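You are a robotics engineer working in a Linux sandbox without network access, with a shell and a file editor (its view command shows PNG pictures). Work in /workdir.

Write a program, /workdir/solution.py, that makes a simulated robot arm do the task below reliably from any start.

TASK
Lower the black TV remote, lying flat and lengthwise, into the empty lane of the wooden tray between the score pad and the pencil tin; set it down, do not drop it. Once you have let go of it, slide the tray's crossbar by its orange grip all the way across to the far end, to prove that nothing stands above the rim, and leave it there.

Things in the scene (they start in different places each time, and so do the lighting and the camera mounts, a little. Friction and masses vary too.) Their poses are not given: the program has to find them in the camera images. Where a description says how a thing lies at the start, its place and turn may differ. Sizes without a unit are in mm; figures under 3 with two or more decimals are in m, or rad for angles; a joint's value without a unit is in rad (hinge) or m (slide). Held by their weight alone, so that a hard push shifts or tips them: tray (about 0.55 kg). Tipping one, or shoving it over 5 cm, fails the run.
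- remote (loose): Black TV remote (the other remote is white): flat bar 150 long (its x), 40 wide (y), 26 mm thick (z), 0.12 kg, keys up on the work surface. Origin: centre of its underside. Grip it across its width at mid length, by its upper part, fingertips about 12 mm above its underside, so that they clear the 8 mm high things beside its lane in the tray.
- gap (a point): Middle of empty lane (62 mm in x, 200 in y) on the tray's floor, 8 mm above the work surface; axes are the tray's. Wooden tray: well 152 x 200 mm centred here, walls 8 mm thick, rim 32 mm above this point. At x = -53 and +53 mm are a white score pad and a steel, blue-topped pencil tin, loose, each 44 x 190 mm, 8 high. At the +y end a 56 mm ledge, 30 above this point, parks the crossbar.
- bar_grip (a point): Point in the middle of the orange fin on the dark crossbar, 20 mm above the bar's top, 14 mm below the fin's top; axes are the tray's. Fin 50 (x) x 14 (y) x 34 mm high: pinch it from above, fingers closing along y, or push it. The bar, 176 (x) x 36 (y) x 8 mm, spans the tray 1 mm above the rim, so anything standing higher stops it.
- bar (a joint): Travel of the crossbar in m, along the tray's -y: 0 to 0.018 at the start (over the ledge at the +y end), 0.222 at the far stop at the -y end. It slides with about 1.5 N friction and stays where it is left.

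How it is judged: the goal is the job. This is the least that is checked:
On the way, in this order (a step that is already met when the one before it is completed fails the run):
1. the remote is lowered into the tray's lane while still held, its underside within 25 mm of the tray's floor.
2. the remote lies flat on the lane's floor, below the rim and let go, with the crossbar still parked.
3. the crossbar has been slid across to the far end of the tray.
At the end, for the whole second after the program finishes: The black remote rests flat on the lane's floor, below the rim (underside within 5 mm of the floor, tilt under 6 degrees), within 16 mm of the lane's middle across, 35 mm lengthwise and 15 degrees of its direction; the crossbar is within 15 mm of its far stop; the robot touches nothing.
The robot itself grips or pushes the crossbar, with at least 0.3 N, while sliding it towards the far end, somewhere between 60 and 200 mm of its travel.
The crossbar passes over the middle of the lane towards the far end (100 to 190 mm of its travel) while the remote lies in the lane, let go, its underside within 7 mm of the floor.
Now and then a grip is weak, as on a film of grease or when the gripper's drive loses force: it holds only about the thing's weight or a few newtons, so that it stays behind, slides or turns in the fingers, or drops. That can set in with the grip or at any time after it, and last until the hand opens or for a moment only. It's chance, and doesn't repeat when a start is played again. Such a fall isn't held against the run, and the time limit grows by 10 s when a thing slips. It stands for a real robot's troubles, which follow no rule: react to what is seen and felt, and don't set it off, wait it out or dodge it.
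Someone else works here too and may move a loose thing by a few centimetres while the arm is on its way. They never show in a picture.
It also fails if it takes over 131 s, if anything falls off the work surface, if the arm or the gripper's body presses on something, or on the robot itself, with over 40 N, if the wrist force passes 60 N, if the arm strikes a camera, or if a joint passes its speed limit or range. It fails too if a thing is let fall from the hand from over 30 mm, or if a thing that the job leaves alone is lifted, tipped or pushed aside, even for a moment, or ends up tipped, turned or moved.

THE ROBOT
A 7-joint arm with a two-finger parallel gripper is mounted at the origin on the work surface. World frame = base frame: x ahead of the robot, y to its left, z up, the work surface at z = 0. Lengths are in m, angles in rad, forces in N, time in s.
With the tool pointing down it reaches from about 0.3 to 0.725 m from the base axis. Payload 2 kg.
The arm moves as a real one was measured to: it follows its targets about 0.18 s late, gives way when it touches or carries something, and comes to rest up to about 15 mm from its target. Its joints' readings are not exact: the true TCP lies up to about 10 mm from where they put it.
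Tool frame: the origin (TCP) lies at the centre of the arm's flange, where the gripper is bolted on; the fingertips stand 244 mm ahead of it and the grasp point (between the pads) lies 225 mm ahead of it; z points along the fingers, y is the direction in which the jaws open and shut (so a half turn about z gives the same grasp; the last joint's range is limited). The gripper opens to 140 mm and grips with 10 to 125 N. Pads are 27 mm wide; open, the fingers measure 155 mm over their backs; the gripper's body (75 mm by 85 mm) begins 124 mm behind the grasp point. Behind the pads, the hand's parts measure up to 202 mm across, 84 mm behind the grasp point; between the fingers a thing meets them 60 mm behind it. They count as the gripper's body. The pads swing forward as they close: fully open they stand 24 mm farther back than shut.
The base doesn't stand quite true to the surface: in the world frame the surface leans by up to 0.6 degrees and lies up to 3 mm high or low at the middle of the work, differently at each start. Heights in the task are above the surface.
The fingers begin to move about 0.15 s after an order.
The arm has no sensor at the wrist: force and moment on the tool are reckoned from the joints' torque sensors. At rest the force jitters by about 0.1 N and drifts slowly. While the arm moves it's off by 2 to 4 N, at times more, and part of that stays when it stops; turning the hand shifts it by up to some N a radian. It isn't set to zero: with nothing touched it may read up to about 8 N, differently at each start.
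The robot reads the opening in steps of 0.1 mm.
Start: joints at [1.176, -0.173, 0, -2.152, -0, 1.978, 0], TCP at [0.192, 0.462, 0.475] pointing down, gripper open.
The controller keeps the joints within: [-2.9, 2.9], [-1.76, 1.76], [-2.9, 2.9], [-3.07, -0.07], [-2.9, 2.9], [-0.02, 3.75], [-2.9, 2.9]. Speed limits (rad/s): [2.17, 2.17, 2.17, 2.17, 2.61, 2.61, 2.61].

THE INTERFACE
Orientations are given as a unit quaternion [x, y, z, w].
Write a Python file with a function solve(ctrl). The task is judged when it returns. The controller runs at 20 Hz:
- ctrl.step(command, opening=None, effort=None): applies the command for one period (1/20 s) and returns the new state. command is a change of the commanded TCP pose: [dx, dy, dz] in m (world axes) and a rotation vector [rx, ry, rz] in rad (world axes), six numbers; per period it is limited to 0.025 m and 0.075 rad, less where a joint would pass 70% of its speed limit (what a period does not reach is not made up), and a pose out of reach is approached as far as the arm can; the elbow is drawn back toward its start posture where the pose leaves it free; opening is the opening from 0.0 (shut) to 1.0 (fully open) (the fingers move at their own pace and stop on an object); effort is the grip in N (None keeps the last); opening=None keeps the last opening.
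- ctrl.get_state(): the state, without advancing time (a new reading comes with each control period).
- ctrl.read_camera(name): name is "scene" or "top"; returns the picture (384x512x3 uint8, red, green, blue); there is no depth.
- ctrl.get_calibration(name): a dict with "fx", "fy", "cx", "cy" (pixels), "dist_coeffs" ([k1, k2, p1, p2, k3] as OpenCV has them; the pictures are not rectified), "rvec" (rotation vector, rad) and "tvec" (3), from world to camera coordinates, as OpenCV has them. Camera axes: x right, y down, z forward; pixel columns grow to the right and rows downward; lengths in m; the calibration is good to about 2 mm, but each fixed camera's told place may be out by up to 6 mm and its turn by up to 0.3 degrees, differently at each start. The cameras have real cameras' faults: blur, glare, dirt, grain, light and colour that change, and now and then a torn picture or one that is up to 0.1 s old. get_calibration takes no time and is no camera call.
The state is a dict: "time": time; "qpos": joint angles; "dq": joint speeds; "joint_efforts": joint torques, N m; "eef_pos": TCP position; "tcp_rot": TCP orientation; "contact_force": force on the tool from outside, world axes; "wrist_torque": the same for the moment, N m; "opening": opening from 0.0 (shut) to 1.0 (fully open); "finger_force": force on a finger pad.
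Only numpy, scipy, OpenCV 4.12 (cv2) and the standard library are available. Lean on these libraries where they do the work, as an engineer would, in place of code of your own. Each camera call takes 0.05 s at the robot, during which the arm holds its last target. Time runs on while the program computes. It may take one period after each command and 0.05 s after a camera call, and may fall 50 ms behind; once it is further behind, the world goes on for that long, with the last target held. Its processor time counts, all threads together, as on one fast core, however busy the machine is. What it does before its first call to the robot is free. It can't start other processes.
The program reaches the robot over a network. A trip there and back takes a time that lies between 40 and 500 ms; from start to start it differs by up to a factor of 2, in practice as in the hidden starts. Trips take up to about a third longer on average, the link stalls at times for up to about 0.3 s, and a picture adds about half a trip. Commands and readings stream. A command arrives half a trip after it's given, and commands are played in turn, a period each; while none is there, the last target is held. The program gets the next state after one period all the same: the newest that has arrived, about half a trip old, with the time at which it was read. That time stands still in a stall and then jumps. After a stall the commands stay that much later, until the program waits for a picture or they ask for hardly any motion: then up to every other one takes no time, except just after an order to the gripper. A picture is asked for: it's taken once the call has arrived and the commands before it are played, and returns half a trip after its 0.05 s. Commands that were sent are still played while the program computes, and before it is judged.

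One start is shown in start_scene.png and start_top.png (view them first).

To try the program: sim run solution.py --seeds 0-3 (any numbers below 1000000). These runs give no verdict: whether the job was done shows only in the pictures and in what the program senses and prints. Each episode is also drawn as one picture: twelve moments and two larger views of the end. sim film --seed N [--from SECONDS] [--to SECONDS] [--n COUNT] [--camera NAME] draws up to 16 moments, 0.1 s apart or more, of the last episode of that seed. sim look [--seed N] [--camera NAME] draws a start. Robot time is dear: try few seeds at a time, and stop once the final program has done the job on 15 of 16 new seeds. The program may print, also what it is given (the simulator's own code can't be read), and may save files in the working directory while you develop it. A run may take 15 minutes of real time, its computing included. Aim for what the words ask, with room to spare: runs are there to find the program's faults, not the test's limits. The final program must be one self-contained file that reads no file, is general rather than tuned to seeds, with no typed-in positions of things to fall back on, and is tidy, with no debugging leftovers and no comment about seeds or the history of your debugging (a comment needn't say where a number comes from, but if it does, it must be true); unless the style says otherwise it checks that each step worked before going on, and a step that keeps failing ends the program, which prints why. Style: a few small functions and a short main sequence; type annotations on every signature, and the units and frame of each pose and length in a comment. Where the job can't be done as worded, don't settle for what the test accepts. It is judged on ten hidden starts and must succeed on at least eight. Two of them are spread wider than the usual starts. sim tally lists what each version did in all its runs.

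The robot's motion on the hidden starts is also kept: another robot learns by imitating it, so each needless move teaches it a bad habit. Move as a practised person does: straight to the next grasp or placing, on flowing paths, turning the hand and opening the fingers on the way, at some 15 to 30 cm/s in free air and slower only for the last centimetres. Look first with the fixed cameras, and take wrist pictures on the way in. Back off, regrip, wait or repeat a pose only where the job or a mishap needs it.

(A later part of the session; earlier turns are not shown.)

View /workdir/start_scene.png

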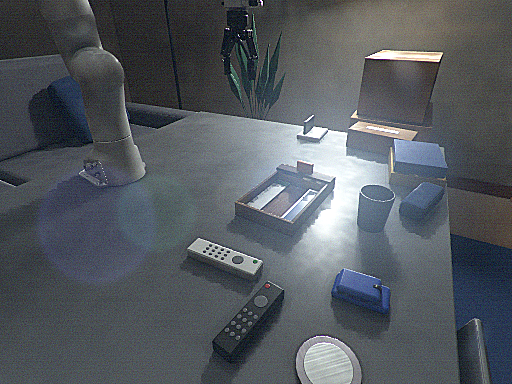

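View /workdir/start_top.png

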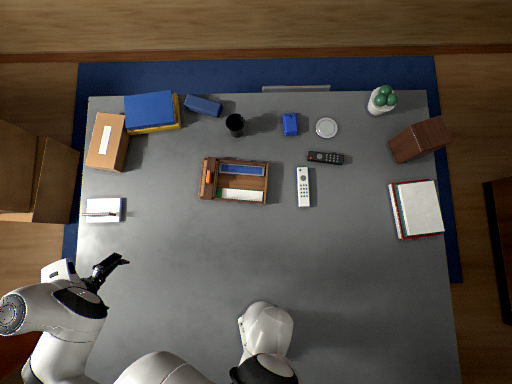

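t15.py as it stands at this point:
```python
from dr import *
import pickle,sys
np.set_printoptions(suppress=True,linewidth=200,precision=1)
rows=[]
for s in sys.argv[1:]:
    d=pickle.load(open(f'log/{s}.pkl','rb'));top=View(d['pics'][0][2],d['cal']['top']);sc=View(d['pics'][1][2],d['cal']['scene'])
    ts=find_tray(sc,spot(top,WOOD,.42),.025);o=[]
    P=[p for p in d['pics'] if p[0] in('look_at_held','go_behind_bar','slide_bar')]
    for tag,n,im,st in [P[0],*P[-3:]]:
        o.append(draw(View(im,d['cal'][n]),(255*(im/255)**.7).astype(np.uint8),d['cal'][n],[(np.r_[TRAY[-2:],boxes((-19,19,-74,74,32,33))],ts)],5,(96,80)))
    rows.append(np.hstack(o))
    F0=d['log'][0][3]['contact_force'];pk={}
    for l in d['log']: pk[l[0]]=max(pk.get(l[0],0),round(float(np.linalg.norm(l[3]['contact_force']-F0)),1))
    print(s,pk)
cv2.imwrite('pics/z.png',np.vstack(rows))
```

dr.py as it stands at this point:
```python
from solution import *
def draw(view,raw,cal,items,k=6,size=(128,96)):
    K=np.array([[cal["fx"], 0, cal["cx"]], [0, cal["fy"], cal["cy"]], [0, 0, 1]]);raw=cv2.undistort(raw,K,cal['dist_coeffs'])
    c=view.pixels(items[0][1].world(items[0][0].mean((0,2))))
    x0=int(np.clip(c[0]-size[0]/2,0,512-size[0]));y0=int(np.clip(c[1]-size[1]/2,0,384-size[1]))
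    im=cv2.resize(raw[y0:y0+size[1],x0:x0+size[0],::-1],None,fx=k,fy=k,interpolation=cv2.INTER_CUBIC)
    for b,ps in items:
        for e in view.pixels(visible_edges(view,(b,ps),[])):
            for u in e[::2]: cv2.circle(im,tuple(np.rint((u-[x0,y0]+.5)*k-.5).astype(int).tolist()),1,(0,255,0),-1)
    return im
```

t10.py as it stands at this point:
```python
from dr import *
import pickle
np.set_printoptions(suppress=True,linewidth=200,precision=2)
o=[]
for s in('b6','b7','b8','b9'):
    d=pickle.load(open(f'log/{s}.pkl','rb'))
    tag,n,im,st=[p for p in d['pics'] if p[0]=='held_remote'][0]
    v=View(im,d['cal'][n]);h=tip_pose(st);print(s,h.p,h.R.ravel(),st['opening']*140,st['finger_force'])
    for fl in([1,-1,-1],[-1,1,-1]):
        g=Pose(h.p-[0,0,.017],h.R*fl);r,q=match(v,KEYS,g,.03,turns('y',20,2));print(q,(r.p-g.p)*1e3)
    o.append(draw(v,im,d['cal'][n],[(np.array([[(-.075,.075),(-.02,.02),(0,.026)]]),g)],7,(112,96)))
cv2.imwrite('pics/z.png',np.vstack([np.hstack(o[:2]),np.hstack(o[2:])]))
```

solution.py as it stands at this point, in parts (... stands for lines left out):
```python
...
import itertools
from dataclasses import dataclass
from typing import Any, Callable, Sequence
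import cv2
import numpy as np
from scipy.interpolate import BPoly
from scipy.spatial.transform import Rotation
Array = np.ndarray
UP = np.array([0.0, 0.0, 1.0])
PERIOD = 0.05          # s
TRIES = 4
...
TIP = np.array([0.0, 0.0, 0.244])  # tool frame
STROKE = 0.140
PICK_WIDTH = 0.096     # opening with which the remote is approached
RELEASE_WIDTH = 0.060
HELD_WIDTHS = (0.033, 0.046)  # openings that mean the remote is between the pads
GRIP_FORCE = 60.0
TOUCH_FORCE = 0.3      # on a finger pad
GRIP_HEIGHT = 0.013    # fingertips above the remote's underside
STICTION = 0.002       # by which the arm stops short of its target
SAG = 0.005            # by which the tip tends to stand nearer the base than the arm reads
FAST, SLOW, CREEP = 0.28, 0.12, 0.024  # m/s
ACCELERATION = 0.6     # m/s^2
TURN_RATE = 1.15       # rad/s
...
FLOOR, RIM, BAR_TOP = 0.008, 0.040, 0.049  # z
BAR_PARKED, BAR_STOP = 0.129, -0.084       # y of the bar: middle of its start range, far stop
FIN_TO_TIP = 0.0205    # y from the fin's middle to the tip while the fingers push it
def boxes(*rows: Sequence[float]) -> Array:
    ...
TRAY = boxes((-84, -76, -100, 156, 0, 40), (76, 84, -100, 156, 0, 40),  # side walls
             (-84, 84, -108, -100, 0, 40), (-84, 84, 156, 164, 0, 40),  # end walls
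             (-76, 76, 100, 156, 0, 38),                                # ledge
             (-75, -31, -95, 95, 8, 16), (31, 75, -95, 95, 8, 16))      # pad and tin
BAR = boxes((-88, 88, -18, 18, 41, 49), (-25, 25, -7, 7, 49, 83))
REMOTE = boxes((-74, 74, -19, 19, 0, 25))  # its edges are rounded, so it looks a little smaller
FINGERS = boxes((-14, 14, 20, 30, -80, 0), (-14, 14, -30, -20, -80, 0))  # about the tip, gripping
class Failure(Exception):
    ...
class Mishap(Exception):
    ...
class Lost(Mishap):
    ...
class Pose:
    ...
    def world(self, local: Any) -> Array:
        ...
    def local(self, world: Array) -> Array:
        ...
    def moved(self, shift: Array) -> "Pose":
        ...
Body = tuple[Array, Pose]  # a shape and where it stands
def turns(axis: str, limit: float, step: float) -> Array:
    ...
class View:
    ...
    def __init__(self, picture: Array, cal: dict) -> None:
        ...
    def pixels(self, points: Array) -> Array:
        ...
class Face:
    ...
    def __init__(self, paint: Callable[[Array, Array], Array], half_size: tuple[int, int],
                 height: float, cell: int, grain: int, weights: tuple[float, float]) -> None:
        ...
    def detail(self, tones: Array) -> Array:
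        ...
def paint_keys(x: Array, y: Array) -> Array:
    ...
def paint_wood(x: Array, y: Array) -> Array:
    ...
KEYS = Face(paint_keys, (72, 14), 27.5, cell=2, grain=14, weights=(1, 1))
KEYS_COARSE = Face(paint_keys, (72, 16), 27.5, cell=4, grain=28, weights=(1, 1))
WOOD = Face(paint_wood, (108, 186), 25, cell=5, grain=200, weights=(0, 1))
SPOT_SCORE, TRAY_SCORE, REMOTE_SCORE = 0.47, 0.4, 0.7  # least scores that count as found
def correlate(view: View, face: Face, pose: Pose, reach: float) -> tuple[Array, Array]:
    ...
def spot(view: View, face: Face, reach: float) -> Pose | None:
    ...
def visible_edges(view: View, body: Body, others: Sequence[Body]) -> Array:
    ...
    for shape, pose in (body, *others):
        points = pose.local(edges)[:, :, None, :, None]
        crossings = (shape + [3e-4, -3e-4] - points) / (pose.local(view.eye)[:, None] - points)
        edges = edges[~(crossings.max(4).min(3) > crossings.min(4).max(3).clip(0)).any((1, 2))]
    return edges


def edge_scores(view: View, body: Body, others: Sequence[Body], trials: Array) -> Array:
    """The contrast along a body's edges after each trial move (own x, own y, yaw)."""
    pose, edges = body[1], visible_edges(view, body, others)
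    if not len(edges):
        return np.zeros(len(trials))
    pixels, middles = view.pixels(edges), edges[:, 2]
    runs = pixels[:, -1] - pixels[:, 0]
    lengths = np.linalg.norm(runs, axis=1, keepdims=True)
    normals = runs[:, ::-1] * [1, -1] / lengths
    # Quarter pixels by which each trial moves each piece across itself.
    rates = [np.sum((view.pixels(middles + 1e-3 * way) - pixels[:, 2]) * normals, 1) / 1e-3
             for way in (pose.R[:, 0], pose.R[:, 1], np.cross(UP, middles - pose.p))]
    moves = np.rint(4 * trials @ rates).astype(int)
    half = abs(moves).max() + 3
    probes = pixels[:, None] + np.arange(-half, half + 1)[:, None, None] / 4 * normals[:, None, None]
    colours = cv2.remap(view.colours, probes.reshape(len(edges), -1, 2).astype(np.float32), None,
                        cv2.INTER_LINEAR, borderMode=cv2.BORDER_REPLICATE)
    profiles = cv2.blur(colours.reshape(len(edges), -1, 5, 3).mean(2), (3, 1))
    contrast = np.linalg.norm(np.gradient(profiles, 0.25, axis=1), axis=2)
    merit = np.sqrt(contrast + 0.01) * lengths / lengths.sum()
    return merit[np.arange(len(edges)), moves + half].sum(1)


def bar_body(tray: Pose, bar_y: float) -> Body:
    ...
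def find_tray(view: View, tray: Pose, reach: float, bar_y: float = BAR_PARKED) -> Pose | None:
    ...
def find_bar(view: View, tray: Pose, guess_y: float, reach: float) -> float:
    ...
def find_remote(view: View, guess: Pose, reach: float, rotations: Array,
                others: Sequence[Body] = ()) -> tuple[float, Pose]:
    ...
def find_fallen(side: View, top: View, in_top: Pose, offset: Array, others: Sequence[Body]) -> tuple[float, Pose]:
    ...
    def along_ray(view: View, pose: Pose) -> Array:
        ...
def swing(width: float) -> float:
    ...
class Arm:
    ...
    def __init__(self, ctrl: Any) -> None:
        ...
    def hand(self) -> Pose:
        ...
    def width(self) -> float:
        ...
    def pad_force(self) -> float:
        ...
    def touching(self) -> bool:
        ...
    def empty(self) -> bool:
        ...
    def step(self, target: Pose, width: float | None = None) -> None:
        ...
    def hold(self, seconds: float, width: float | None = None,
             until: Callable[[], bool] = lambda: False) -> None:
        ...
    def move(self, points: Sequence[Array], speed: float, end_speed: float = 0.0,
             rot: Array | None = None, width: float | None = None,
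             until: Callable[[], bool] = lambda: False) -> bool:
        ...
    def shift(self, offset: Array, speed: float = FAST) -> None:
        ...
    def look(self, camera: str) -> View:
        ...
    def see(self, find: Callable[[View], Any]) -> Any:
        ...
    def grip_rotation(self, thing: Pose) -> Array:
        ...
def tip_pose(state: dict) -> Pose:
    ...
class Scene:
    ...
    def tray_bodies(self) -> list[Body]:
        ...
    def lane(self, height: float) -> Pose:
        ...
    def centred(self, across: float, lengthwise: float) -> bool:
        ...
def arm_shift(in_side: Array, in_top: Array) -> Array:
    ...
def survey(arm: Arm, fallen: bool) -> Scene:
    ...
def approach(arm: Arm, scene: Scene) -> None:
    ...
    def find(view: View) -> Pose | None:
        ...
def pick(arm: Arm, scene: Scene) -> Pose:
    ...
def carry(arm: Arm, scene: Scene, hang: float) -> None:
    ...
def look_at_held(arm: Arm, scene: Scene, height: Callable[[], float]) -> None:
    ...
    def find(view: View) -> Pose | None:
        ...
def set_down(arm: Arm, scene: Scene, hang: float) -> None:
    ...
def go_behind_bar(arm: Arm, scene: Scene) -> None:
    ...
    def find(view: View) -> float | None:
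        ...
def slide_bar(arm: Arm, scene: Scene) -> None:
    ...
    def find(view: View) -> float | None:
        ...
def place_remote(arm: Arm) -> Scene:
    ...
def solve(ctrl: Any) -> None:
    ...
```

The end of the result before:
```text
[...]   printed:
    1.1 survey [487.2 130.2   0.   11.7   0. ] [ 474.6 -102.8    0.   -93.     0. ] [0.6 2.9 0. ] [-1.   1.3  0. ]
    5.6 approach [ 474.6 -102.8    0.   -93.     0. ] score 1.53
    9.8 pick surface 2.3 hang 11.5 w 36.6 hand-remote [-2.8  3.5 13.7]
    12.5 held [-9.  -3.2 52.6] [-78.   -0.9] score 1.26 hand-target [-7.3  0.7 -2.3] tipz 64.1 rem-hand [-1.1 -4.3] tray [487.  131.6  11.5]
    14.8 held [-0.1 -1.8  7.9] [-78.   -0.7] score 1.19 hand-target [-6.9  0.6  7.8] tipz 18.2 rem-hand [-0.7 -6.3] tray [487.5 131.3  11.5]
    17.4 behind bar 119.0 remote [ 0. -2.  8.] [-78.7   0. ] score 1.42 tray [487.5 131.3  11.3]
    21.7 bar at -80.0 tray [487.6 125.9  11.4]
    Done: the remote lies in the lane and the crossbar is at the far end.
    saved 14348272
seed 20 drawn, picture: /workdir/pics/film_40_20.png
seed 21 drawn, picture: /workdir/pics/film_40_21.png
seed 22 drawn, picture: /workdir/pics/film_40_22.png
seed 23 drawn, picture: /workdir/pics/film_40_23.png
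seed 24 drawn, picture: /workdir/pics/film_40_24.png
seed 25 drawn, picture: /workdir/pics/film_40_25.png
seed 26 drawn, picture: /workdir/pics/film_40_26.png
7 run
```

```bash
cd /workdir; python3 t15.py e24 e21 e14 e20; python3 - <<'E'
from solution import *
import pickle
np.set_printoptions(suppress=True,linewidth=200,precision=1)
d=pickle.load(open('log/e24.pkl','rb'))
for l in d['log']:
    if 16.<l[3]['time']<19.6: print(l[0],'%.2f'%l[3]['time'],(l[1]-TIP)*1e3,tip_pose(l[3]).p*1e3,l[3]['contact_force'],'%.2f'%l[3]['finger_force'],'%.1f'%(l[3]['opening']*140))
E
```

View /workdir/pics/z.png

```text
e24 {'approach': 3.6, 'pick': 17.0, 'carry': 4.3, 'look_at_held': 9.7, 'go_behind_bar': 9.7, 'slide_bar': 9.0}
e21 {'approach': 3.5, 'pick': 15.3, 'carry': 4.2, 'look_at_held': 5.1, 'go_behind_bar': 4.9, 'slide_bar': 5.3}
e14 {'approach': 4.1, 'pick': 18.1, 'carry': 3.9, 'look_at_held': 6.6, 'go_behind_bar': 6.5, 'slide_bar': 5.4}
e20 {'approach': 5.6, 'pick': 14.1, 'carry': 5.8, 'look_at_held': 4.5, 'go_behind_bar': 4.7, 'slide_bar': 14.8}
look_at_held 16.03 [614.2  62.2  20.5] [601.5  62.4  52.1] [0.4 0.3 0.7] 63.25 36.5
look_at_held 16.11 [614.2  62.2  19.3] [602.1  63.   44.4] [1.9 0.2 1. ] 63.25 36.5
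look_at_held 16.16 [614.2  62.2  18.1] [602.5  63.3  39.3] [ 2.  -0.2 -0.5] 63.25 36.5
look_at_held 16.21 [614.2  62.2  16.9] [602.7  63.4  34.5] [ 2.7 -1.2 -0.9] 63.25 36.5
look_at_held 16.26 [614.2  62.2  15.7] [602.8  63.3  30.6] [ 3.8  0.5 -1.1] 63.25 36.5
look_at_held 16.27 [614.2  62.2  14.5] [602.8  63.3  30. ] [ 3.  -0.2 -1.9] 63.25 36.5
look_at_held 16.32 [614.2  62.2  13.3] [603.2  63.4  27.6] [-2.1  1.1 10.7] 64.71 36.5
look_at_held 16.37 [614.2  62.2  13.1] [604.4  63.6  28.3] [ 1.2 -0.3  3.1] 63.53 36.5
look_at_held 16.42 [614.2  62.2  13.1] [605.5  63.5  29. ] [2.1 0.4 0.2] 63.27 36.5
look_at_held 16.47 [614.2  62.2  13.1] [605.7  63.3  28.6] [2.5 0.3 0.5] 63.38 36.5
look_at_held 16.55 [614.2  62.2  13.1] [605.9  63.3  27.9] [ 1.1 -0.2  4.8] 63.70 36.5
look_at_held 16.60 [614.2  62.2  13.1] [605.9  63.3  27.9] [ 1.3 -0.2  4.8] 63.69 36.5
look_at_held 16.65 [614.2  62.2  13.1] [606.   63.3  27.8] [ 0.9 -0.2  4.5] 63.69 36.5
look_at_held 16.73 [614.2  62.2  13.1] [606.2  63.2  27.7] [ 0.6 -0.2  5.6] 63.75 36.5
look_at_held 17.72 [614.2  62.2  13.1] [607.4  62.9  27.4] [-0.8  1.2 10.7] 64.20 36.5
look_at_held 17.81 [614.2  62.2  14.6] [607.4  62.9  27.4] [-0.8  1.3 10.7] 64.20 36.5
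look_at_held 17.86 [614.2  62.2  17.6] [607.4  62.9  27.4] [-0.7  1.5 10.7] 64.20 36.5
look_at_held 17.91 [614.2  62.2  22.1] [607.4  62.9  27.4] [-0.6  1.4 10.9] 64.20 36.5
look_at_held 17.96 [614.2  62.2  26. ] [607.4  63.   27.4] [-0.9  1.3 10.6] 64.20 36.5
look_at_held 18.02 [614.2  62.2  28.7] [607.4  62.9  27.4] [-0.7  1.3 10.9] 64.20 36.5
look_at_held 18.07 [614.2  62.2  29.4] [607.4  62.9  27.4] [-0.8  1.2 10.8] 64.20 36.5
look_at_held 18.12 [614.2  62.2  29.4] [607.4  62.9  27.4] [-0.7  1.4 10.8] 64.20 36.5
look_at_held 18.18 [614.2  62.2  29.4] [607.4  63.   27.4] [-0.8  1.4 10.8] 64.20 36.5
look_at_held 18.18 [614.2  62.2  29.4] [607.4  62.9  27.4] [-0.8  1.4 10.7] 64.20 36.5
look_at_held 18.18 [614.2  62.2  29.4] [607.4  62.9  27.4] [-0.8  1.4 10.7] 64.20 36.5
look_at_held 18.18 [614.2  62.2  29.4] [607.4  62.9  27.4] [-0.8  1.4 10.7] 64.20 36.5
look_at_held 18.22 [614.2  62.2  29.4] [607.4  62.9  27.4] [-0.7  1.4 10.7] 64.20 36.5
go_behind_bar 18.27 [614.2  62.2  29.4] [607.4  62.9  27.4] [-0.9  1.4 10.9] 64.20 36.5
go_behind_bar 18.32 [614.2  62.2  30.9] [607.4  62.9  27.4] [-0.8  1.6 10.5] 64.19 36.5
go_behind_bar 18.37 [614.2  62.2  33.9] [607.4  62.9  27.5] [0.  1.6 8.2] 64.01 36.5
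go_behind_bar 18.57 [614.1  62.5  38.4] [608.1  62.   27.8] [4.  2.1 0.9] 63.32 36.5
go_behind_bar 18.62 [614.   63.1  44.3] [608.2  61.5  27.8] [4.2 1.8 0.1] 63.31 36.5
go_behind_bar 18.64 [613.6  64.4  51.7] [608.2  61.3  27.8] [4.7 1.1 0.2] 63.31 36.5
go_behind_bar 18.69 [613.   66.6  60.4] [608.2  60.8  27.8] [4.8 0.  0.2] 63.31 36.5
go_behind_bar 18.74 [612.   70.3  70.2] [608.2  60.4  27.8] [ 4.5 -0.3  0.4] 63.31 36.5
go_behind_bar 18.79 [610.4  75.8  80.7] [608.3  60.1  27.7] [ 3.9 -0.8  0.4] 63.32 36.5
go_behind_bar 18.83 [608.2  83.8  91.4] [608.3  59.9  27.7] [ 3.7 -1.   0.2] 0.24 40.6
go_behind_bar 18.88 [605.5  93.6 100.9] [608.4  59.7  27.8] [ 4.1 -1.   1.8] 0.00 52.6
go_behind_bar 18.93 [602.3 104.8 108.8] [608.8  59.6  28.1] [3.2 0.2 2.2] 0.00 59.7
go_behind_bar 18.98 [599.  116.9 114.8] [609.1  59.5  28.3] [ 3.6 -0.4  1.1] 0.00 60.0
go_behind_bar 19.03 [595.4 129.7 119.2] [609.4  59.5  28.5] [ 3.2 -0.2  0.8] 0.00 60.0
go_behind_bar 19.12 [591.7 143.  121.8] [609.6  59.4  28.6] [2.9 0.  1.6] 0.00 60.0
go_behind_bar 19.17 [587.9 156.4 122.7] [610.   59.4  28.9] [ 2.7 -0.4  1.2] 0.00 60.0
go_behind_bar 19.22 [584.2 169.9 121.9] [610.8  59.5  29.5] [ 2.3 -0.8  1.1] 0.00 60.0
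go_behind_bar 19.28 [580.5 183.1 119.3] [612.4  59.7  31.2] [ 2.8 -0.6  0.5] 0.00 60.0
go_behind_bar 19.33 [577.2 194.9 115. ] [613.5  60.   33.8] [ 3.3 -0.7  0.4] 0.00 60.0
go_behind_bar 19.38 [574.4 205.1 109.5] [614.3  60.6  37.9] [ 1.4 -0.5 -1. ] 0.00 60.0
go_behind_bar 19.43 [572.  213.4 103. ] [614.8  61.7  43.7] [ 2.4  0.2 -0.7] 0.00 60.0
go_behind_bar 19.48 [570.3 219.8  96. ] [615.   63.7  51.4] [ 3.9 -1.9  1.2] 0.00 60.0
go_behind_bar 19.53 [569.  224.3  88.9] [614.8  67.   60.7] [ 3.8 -1.2  0.9] 0.00 60.0
go_behind_bar 19.58 [568.2 227.3  82.1] [614.3  71.9  71.1] [ 4.7 -1.9 -0.3] 0.00 55.9
```

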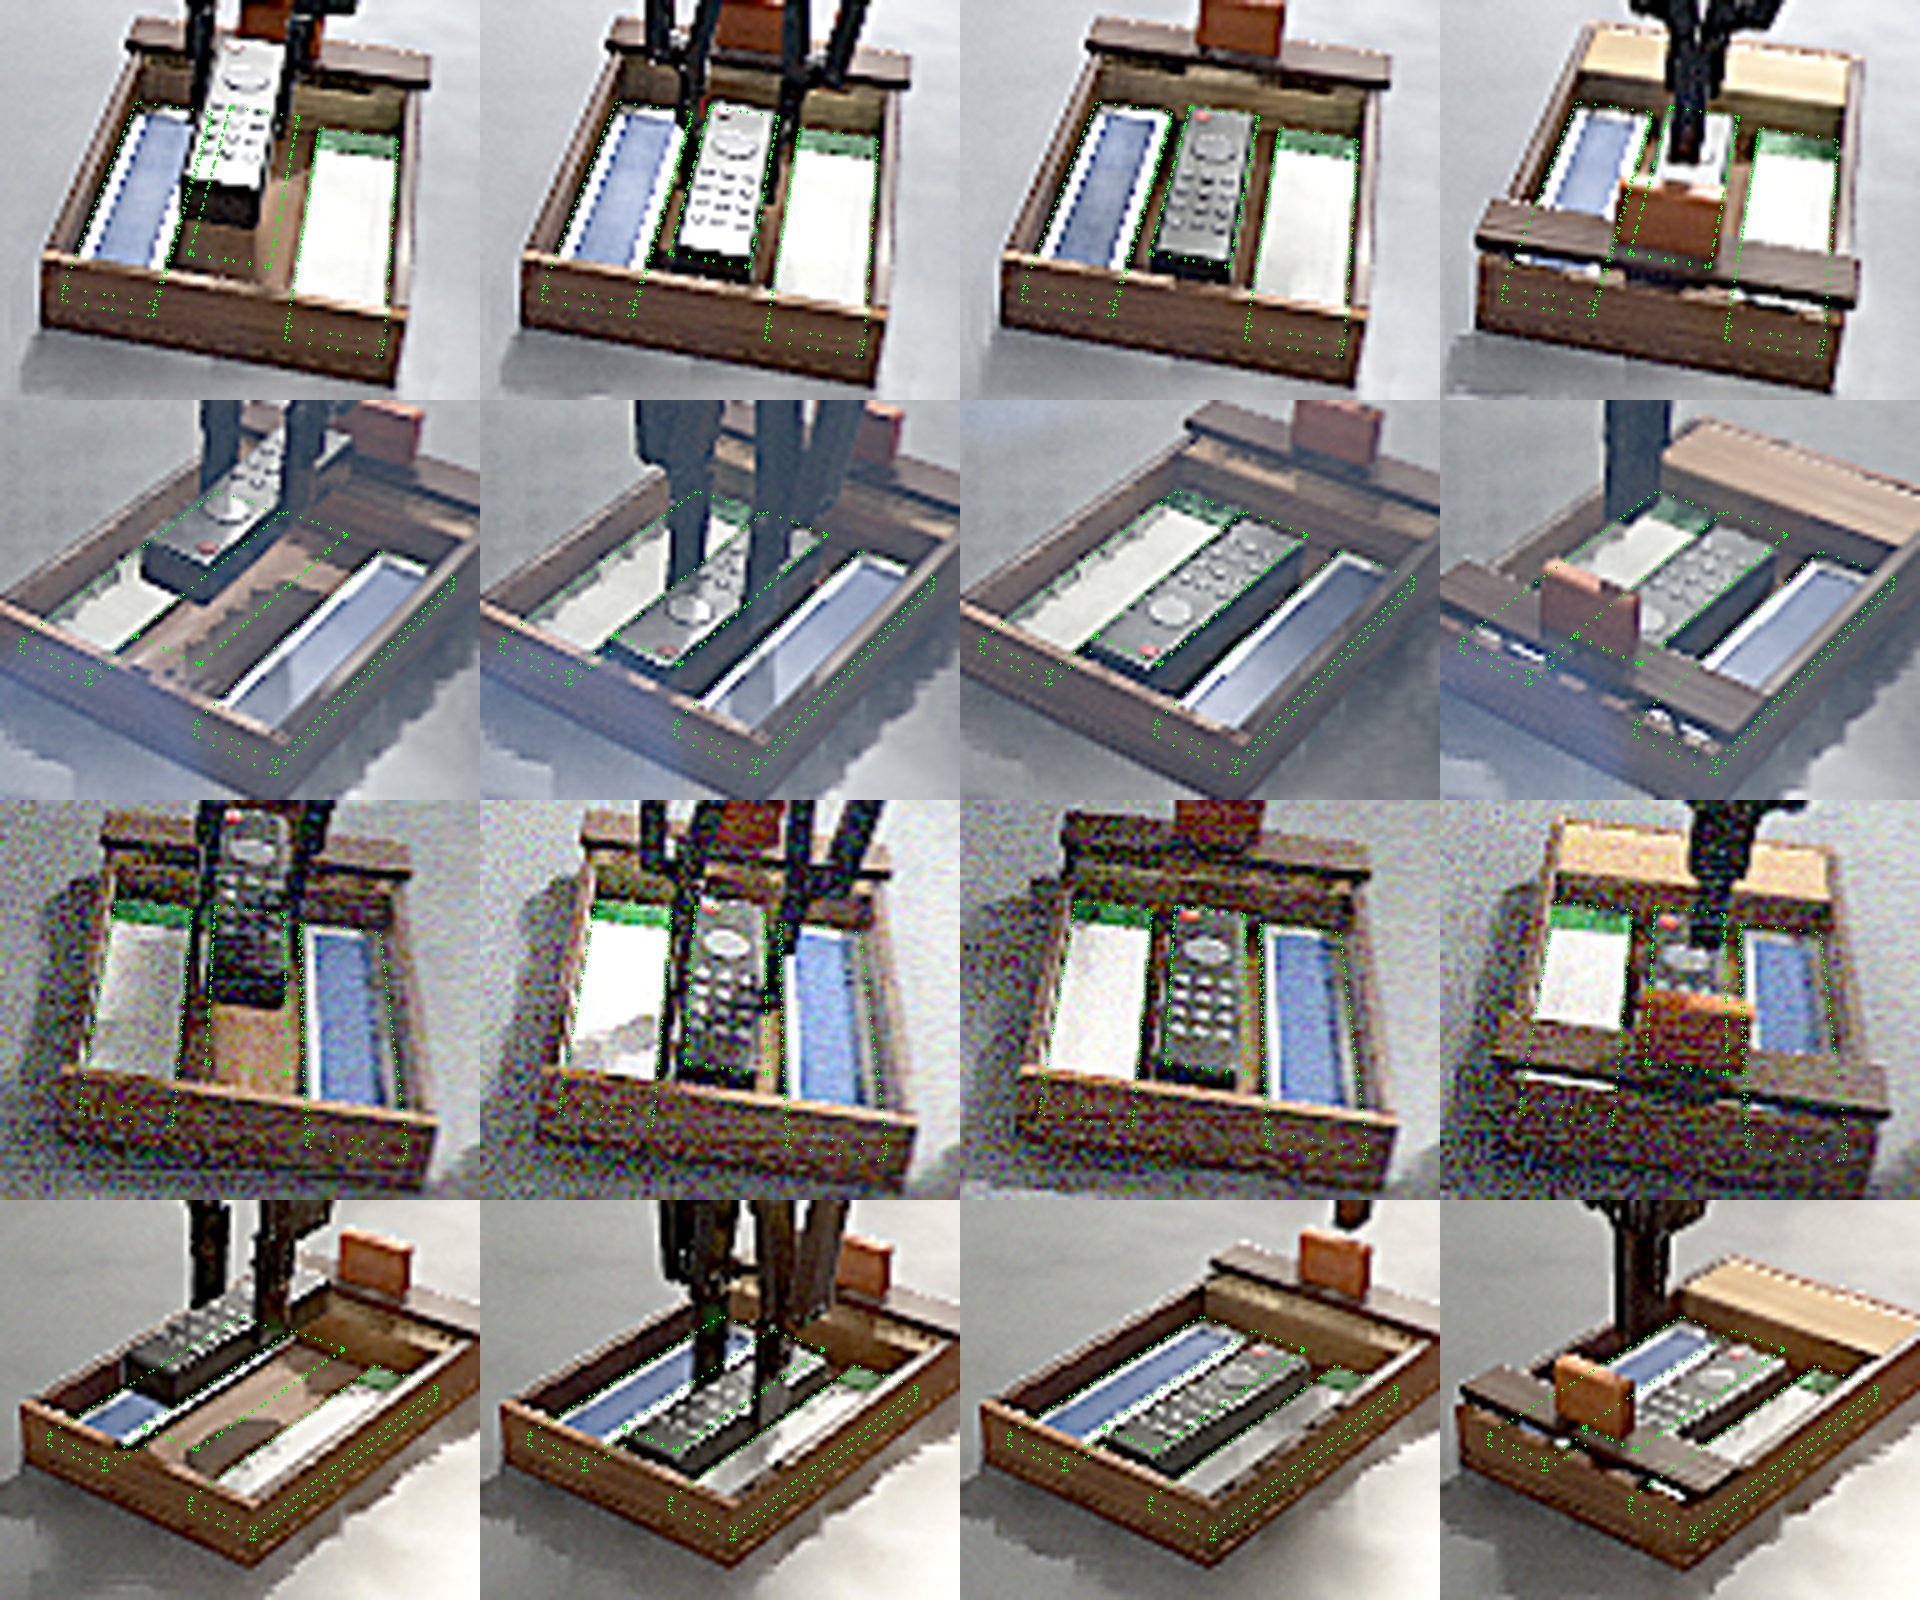

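```bash
cd /workdir; cat > t16.py <<'E'
import solution as S
from dr import *
import pickle,re,inspect,copy
np.set_printoptions(suppress=True,linewidth=220,precision=2)
src=inspect.getsource(edge_scores).replace('def edge_scores(view: View, body: Body, others: Sequence[Body], trials: Array)','def es2(view,body,others,trials,bg)')
a=src.index('    colours = cv2.remap');b=src.index('    merit =')
src=src[:a]+'''    def con(v):
        colours = cv2.remap(v.colours, probes.reshape(len(edges), -1, 2).astype(np.float32), None, cv2.INTER_LINEAR, borderMode=cv2.BORDER_REPLICATE)
        profiles = cv2.blur(colours.reshape(len(edges), -1, 5, 3).mean(2), (3, 1))
        return np.linalg.norm(np.gradient(profiles, 0.25, axis=1), axis=2)
    contrast=con(view)
    if bg: contrast=(contrast-con(bg)).clip(0)
'''+src[b:]
exec(src)
def relief(view,pose,h):
    e=pose.local(view.eye);d=e[:2]/e[2]*h
    def paint(x,y):
        top=paint_keys(x,y);m=top[...,0]>0
        sh=np.any([paint_keys(x-d[0]*k,y-d[1]*k)[...,0]>0 for k in(.5,1)],0)
        return np.dstack([-.6*(sh&~m),top[...,1]])
    return Face(paint,(72,14),27.5,2,14,(1,1))
cases=[]
for s in 'c6 c7 c8 c12 d13 d15 d16 e14 e20 e21 e22 e23 e24 e25 e26'.split():
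    d=pickle.load(open(f'log/{s}.pkl','rb'));top=View(d['pics'][0][2],d['cal']['top']);sc=View(d['pics'][1][2],d['cal']['scene'])
    tt=spot(top,WOOD,.42);ts=find_tray(sc,tt,.025);rt=spot(top,KEYS_COARSE,.55);shift=arm_shift(ts.p,tt.p)
    g=[l for l in d['log'] if l[0]=='carry'][0][3];h0=tip_pose(g);flip=np.sign(np.diag(h0.R.T@rt.R))
    H=[p for p in d['pics'] if p[0]=='look_at_held'];hc=tip_pose(H[-1][3])
    for k,p in(('hov',H[0]),('con',H[-1]),('beh',[p for p in d['pics'] if p[0]=='go_behind_bar'][0])):
        v=View(p[2],d['cal']['scene']);h=tip_pose(p[3]) if k=='hov' else hc;t=find_tray(v,ts,.004)
        z=h.p[2]-hc.p[2]+FLOOR
        O=[(TRAY,t),bar_body(t,.129)]+([(FINGERS,Pose(np.r_[(h.p-shift)[:2],z+.012],h.R))] if k!='beh' else [])
        cases.append((s,k,v,sc,t,Pose(np.r_[(h.p-shift)[:2],z],h.R*flip),O))
R={}
for s,k,v,sc,t,g,O in cases:
    M=[];F=relief(v,g,2.)
    for T in(turns('y',12,4) if k!='beh' else turns('z',4,2)):
        p=Pose(g.p,g.R@T);sh,a=correlate(v,KEYS,p,.03);_,b=correlate(v,F,p,.03)
        M.append([a,b,es2(v,(REMOTE,p),O,sh,None),es2(v,(REMOTE,p),O,sh,sc),a*0+Rotation.from_matrix(T).magnitude()])
    a,b,e,e2,ang=np.array(M).transpose(1,0,2);line=''
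    for n,sc_ in dict(base=a+e,bg=a+e2,rel=np.maximum(a,b)+e,sum=a+b+e,all=a+b+e2).items():
        sc_=sc_-.4*ang;i,j=np.unravel_index(sc_.argmax(),sc_.shape)
        far=(np.linalg.norm(sh-sh[j],axis=1)>.007)[None]|(abs(np.arange(len(M))-i)[:,None]>(0 if k!='beh' else 9))
        mg=sc_.max()-sc_[far].max();R.setdefault(n,[]).append(mg)
        line+=' | %s %4d %4d r%d %.2f m%.2f'%(n,*(sh[j,:2]*1e3).round(),i-len(M)//2,sc_.max(),mg)
    print(s,k,line)
for n in R: print(n,np.percentile(R[n],[0,10,25,50]))
E
python3 t16.py
```

```text
c6 hov  | base   -8   -6 r0 0.90 m0.17 | bg   -8   -6 r0 0.77 m0.21 | rel   -8   -6 r0 0.90 m0.14 | sum   -8   -6 r0 1.03 m0.20 | all   -8   -6 r0 0.90 m0.24
c6 con  | base   -8   -6 r0 0.97 m0.06 | bg   -8   -8 r0 0.74 m0.09 | rel   -6   -6 r0 0.98 m0.07 | sum   -6   -6 r0 1.25 m0.23 | all   -6   -6 r0 0.98 m0.26
c6 beh  | base   -8   -6 r0 1.37 m0.31 | bg   -8   -6 r0 1.18 m0.31 | rel   -8   -6 r0 1.37 m0.31 | sum   -6   -6 r0 1.82 m0.51 | all   -6   -6 r0 1.62 m0.50
c7 hov  | base   -6   -6 r0 0.95 m0.15 | bg   -6   -6 r0 0.80 m0.20 | rel   -4   -6 r0 1.05 m0.19 | sum   -6   -6 r0 1.18 m0.22 | all   -6   -6 r0 1.03 m0.24
c7 con  | base   10   -6 r0 0.89 m0.00 | bg   10   -8 r0 0.65 m0.02 | rel   10   -6 r0 0.89 m0.00 | sum   -4   -6 r0 1.04 m0.09 | all   -4   -6 r0 0.79 m0.08
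c7 beh  | base   -4   -6 r0 1.12 m0.19 | bg   -4   -6 r0 1.00 m0.19 | rel   -2   -4 r0 1.22 m0.29 | sum   -4   -4 r0 1.51 m0.39 | all   -4   -4 r0 1.33 m0.36
c8 hov  | base   -4   -4 r0 1.14 m0.08 | bg   -4   -4 r0 1.05 m0.06 | rel   -4   -4 r0 1.14 m0.04 | sum   -4   -4 r0 1.23 m0.03 | all   -4   -4 r0 1.15 m0.02
c8 con  | base  -10   -4 r1 1.12 m0.00 | bg   -4   -6 r0 1.03 m0.03 | rel  -10   -4 r1 1.12 m0.00 | sum  -10   -4 r1 1.28 m0.09 | all  -10   -4 r1 1.15 m0.06
c8 beh  | base   -4   -2 r0 1.14 m0.20 | bg   -4   -2 r0 1.00 m0.28 | rel   -4   -2 r0 1.14 m0.20 | sum   -6   -2 r0 1.31 m0.25 | all   -6   -2 r0 1.17 m0.30
c12 hov  | base    2   -2 r0 1.10 m0.15 | bg    2   -2 r0 0.97 m0.15 | rel    2   -2 r0 1.10 m0.15 | sum    2   -2 r0 1.22 m0.22 | all    2   -2 r0 1.08 m0.23
c12 con  | base    6    0 r0 1.03 m0.04 | bg    6    0 r0 0.81 m0.04 | rel    6    0 r0 1.03 m0.04 | sum    2   -2 r0 1.11 m0.11 | all    2   -2 r0 0.96 m0.12
c12 beh  | base    4    0 r0 1.25 m0.21 | bg    4    0 r0 1.03 m0.24 | rel    4    0 r0 1.25 m0.21 | sum    2   -2 r0 1.38 m0.31 | all    2   -2 r0 1.23 m0.33
d13 hov  | base    2    2 r0 1.25 m0.21 | bg    2    2 r0 1.11 m0.21 | rel    2    2 r0 1.25 m0.21 | sum    0    2 r0 1.53 m0.43 | all    0    2 r0 1.39 m0.46
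d13 con  | base    2    2 r0 1.24 m0.11 | bg    2    2 r0 1.12 m0.12 | rel    2    2 r0 1.24 m0.11 | sum    0    2 r0 1.49 m0.31 | all    0    2 r0 1.37 m0.33
d13 beh  | base   -2    0 r1 1.34 m0.26 | bg   -2    0 r1 1.12 m0.24 | rel   -2    0 r1 1.34 m0.26 | sum   -2    0 r1 1.70 m0.53 | all   -2    0 r1 1.48 m0.48
d15 hov  | base    0    6 r0 1.15 m0.17 | bg    0    6 r0 0.97 m0.17 | rel    0    6 r0 1.15 m0.17 | sum    0    6 r0 1.25 m0.18 | all    0    6 r0 1.08 m0.18
d15 con  | base    0    6 r0 1.13 m0.15 | bg    0    6 r0 1.06 m0.16 | rel    0    6 r0 1.13 m0.15 | sum   -2    6 r0 1.18 m0.13 | all   -2    6 r0 1.11 m0.13
d15 beh  | base   -2    2 r0 1.40 m0.24 | bg   -2    2 r0 1.34 m0.25 | rel   -2    2 r0 1.40 m0.24 | sum   -4    0 r0 1.64 m0.38 | all   -4    0 r0 1.55 m0.36
d16 hov  | base   -2   -2 r0 1.13 m0.35 | bg   -2   -2 r0 1.07 m0.37 | rel   -2   -2 r0 1.13 m0.35 | sum   -2   -2 r0 1.40 m0.51 | all   -2   -2 r0 1.34 m0.53
d16 con  | base   -2    0 r0 1.07 m0.17 | bg   -2    0 r0 0.92 m0.19 | rel   -2    0 r0 1.07 m0.17 | sum   -4    0 r0 1.34 m0.38 | all   -4    0 r0 1.20 m0.40
d16 beh  | base   -2    0 r0 1.20 m0.26 | bg   -2    0 r0 1.05 m0.29 | rel   -2    0 r0 1.20 m0.26 | sum   -4   -2 r0 1.54 m0.47 | all   -4   -2 r0 1.39 m0.50
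e14 hov  | base   24    2 r-1 1.07 m0.05 | bg   24    2 r-1 0.99 m0.06 | rel   24    2 r-1 1.07 m0.05 | sum   24    2 r-1 1.21 m0.04 | all   24    2 r-1 1.12 m0.05
e14 con  | base   24    2 r0 1.19 m0.08 | bg   24    0 r0 1.13 m0.07 | rel   24    2 r0 1.19 m0.08 | sum   22    0 r0 1.36 m0.07 | all   22    0 r0 1.29 m0.05
e14 beh  | base   20   12 r0 1.23 m0.00 | bg   20    2 r0 1.15 m0.31 | rel   20   12 r0 1.23 m0.00 | sum   18    2 r0 1.48 m0.15 | all   18    2 r0 1.40 m0.46
e20 hov  | base   -4    2 r0 1.17 m0.19 | bg   -4    2 r0 0.94 m0.25 | rel   -4    2 r0 1.17 m0.19 | sum   -4    2 r0 1.29 m0.23 | all   -4    2 r0 1.06 m0.26
e20 con  | base   -4    2 r0 1.33 m0.26 | bg   -4    2 r0 1.03 m0.23 | rel   -4    2 r0 1.33 m0.26 | sum   -4    2 r0 1.35 m0.21 | all   -6    0 r0 1.05 m0.22
e20 beh  | base   -4    2 r0 1.36 m0.21 | bg   -4    0 r-1 1.08 m0.28 | rel   -4    2 r0 1.36 m0.21 | sum   -6    0 r-1 1.56 m0.36 | all   -6    0 r-1 1.38 m0.45
e21 hov  | base  -18   -6 r0 0.79 m0.03 | bg  -18   -6 r0 0.71 m0.08 | rel  -16   -6 r0 0.90 m0.12 | sum  -16   -6 r0 0.94 m0.00 | all  -16   -6 r0 0.87 m0.06
e21 con  | base   -4   -6 r0 0.88 m0.02 | bg   -4   -6 r0 0.60 m0.01 | rel  -14   -4 r0 0.98 m0.10 | sum  -16   -6 r0 1.01 m0.04 | all  -16   -6 r0 0.74 m0.05
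e21 beh  | base  -14   -4 r0 1.14 m0.18 | bg  -14   -4 r0 0.91 m0.18 | rel  -14   -4 r0 1.14 m0.18 | sum  -14   -4 r0 1.44 m0.39 | all  -14   -4 r-1 1.23 m0.39
e22 hov  | base    4   -4 r0 1.44 m0.38 | bg    4   -4 r0 1.41 m0.38 | rel    4   -4 r0 1.44 m0.38 | sum    6   -4 r0 1.75 m0.53 | all    6   -4 r0 1.72 m0.55
e22 con  | base    4   -4 r0 1.51 m0.23 | bg    4   -4 r0 1.42 m0.24 | rel    4   -4 r0 1.51 m0.23 | sum    6   -4 r0 1.77 m0.43 | all    6   -4 r0 1.68 m0.44
e22 beh  | base    6   -4 r0 1.39 m0.19 | bg    6   -4 r0 1.31 m0.29 | rel    6   -4 r0 1.39 m0.19 | sum    8   -4 r0 1.68 m0.39 | all    8   -4 r0 1.58 m0.43
e23 hov  | base    0    6 r0 1.20 m0.15 | bg    0    6 r0 1.03 m0.13 | rel    0    6 r0 1.20 m0.15 | sum   -2    6 r0 1.38 m0.23 | all   -2    6 r0 1.23 m0.22
e23 con  | base    0    6 r0 1.04 m0.08 | bg    0    6 r0 0.93 m0.10 | rel    0    6 r0 1.04 m0.08 | sum    0    4 r0 1.09 m0.06 | all   -2    6 r0 0.98 m0.08
e23 beh  | base   -2    6 r-1 1.16 m0.21 | bg   -2    6 r-1 1.05 m0.24 | rel   -2    6 r-1 1.16 m0.21 | sum   -2    6 r-1 1.38 m0.31 | all   -2    6 r-1 1.28 m0.33
e24 hov  | base    4    4 r0 1.20 m0.16 | bg    4    4 r0 1.14 m0.18 | rel    2    4 r0 1.39 m0.34 | sum    4    4 r0 1.49 m0.35 | all    4    4 r0 1.43 m0.39
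e24 con  | base    6    6 r0 1.21 m0.15 | bg    6    4 r0 1.14 m0.17 | rel    2    4 r0 1.38 m0.31 | sum    4    4 r0 1.49 m0.34 | all    4    4 r0 1.46 m0.39
e24 beh  | base    0    6 r0 1.08 m0.05 | bg    0    2 r0 0.99 m0.20 | rel   -2    4 r1 1.19 m0.15 | sum    0    4 r1 1.37 m0.23 | all    0    4 r1 1.31 m0.39
e25 hov  | base    6   -2 r0 1.05 m0.17 | bg    6   -2 r0 0.93 m0.16 | rel    6   -2 r0 1.05 m0.17 | sum    8   -2 r0 1.34 m0.35 | all    8   -2 r0 1.22 m0.33
e25 con  | base    6   -4 r0 0.98 m0.06 | bg    6   -4 r0 0.83 m0.08 | rel    6   -4 r0 0.98 m0.06 | sum    8   -2 r0 1.25 m0.23 | all    8   -2 r0 1.10 m0.32
e25 beh  | base    8   -2 r0 1.31 m0.34 | bg    8   -2 r0 1.17 m0.36 | rel    8   -2 r0 1.31 m0.34 | sum   10   -2 r0 1.56 m0.51 | all   10   -2 r0 1.41 m0.51
e26 hov  | base    6   -2 r0 1.25 m0.30 | bg    6   -2 r0 1.16 m0.28 | rel    6   -2 r0 1.25 m0.30 | sum    6   -2 r0 1.43 m0.41 | all    6   -2 r0 1.33 m0.37
e26 con  | base    6   -2 r0 1.19 m0.21 | bg    6   -2 r0 1.11 m0.26 | rel    6   -2 r0 1.19 m0.21 | sum    6   -2 r0 1.42 m0.40 | all    6   -2 r0 1.33 m0.43
e26 beh  | base    6   -2 r0 1.35 m0.33 | bg    6   -2 r0 1.27 m0.37 | rel    6   -2 r0 1.35 m0.33 | sum    6   -2 r0 1.48 m0.40 | all    6   -2 r0 1.40 m0.43
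base [0.   0.03 0.08 0.17]
bg [0.01 0.06 0.12 0.2 ]
rel [0.   0.05 0.11 0.19]
sum [0.   0.06 0.18 0.31]
all [0.02 0.06 0.22 0.33]
```

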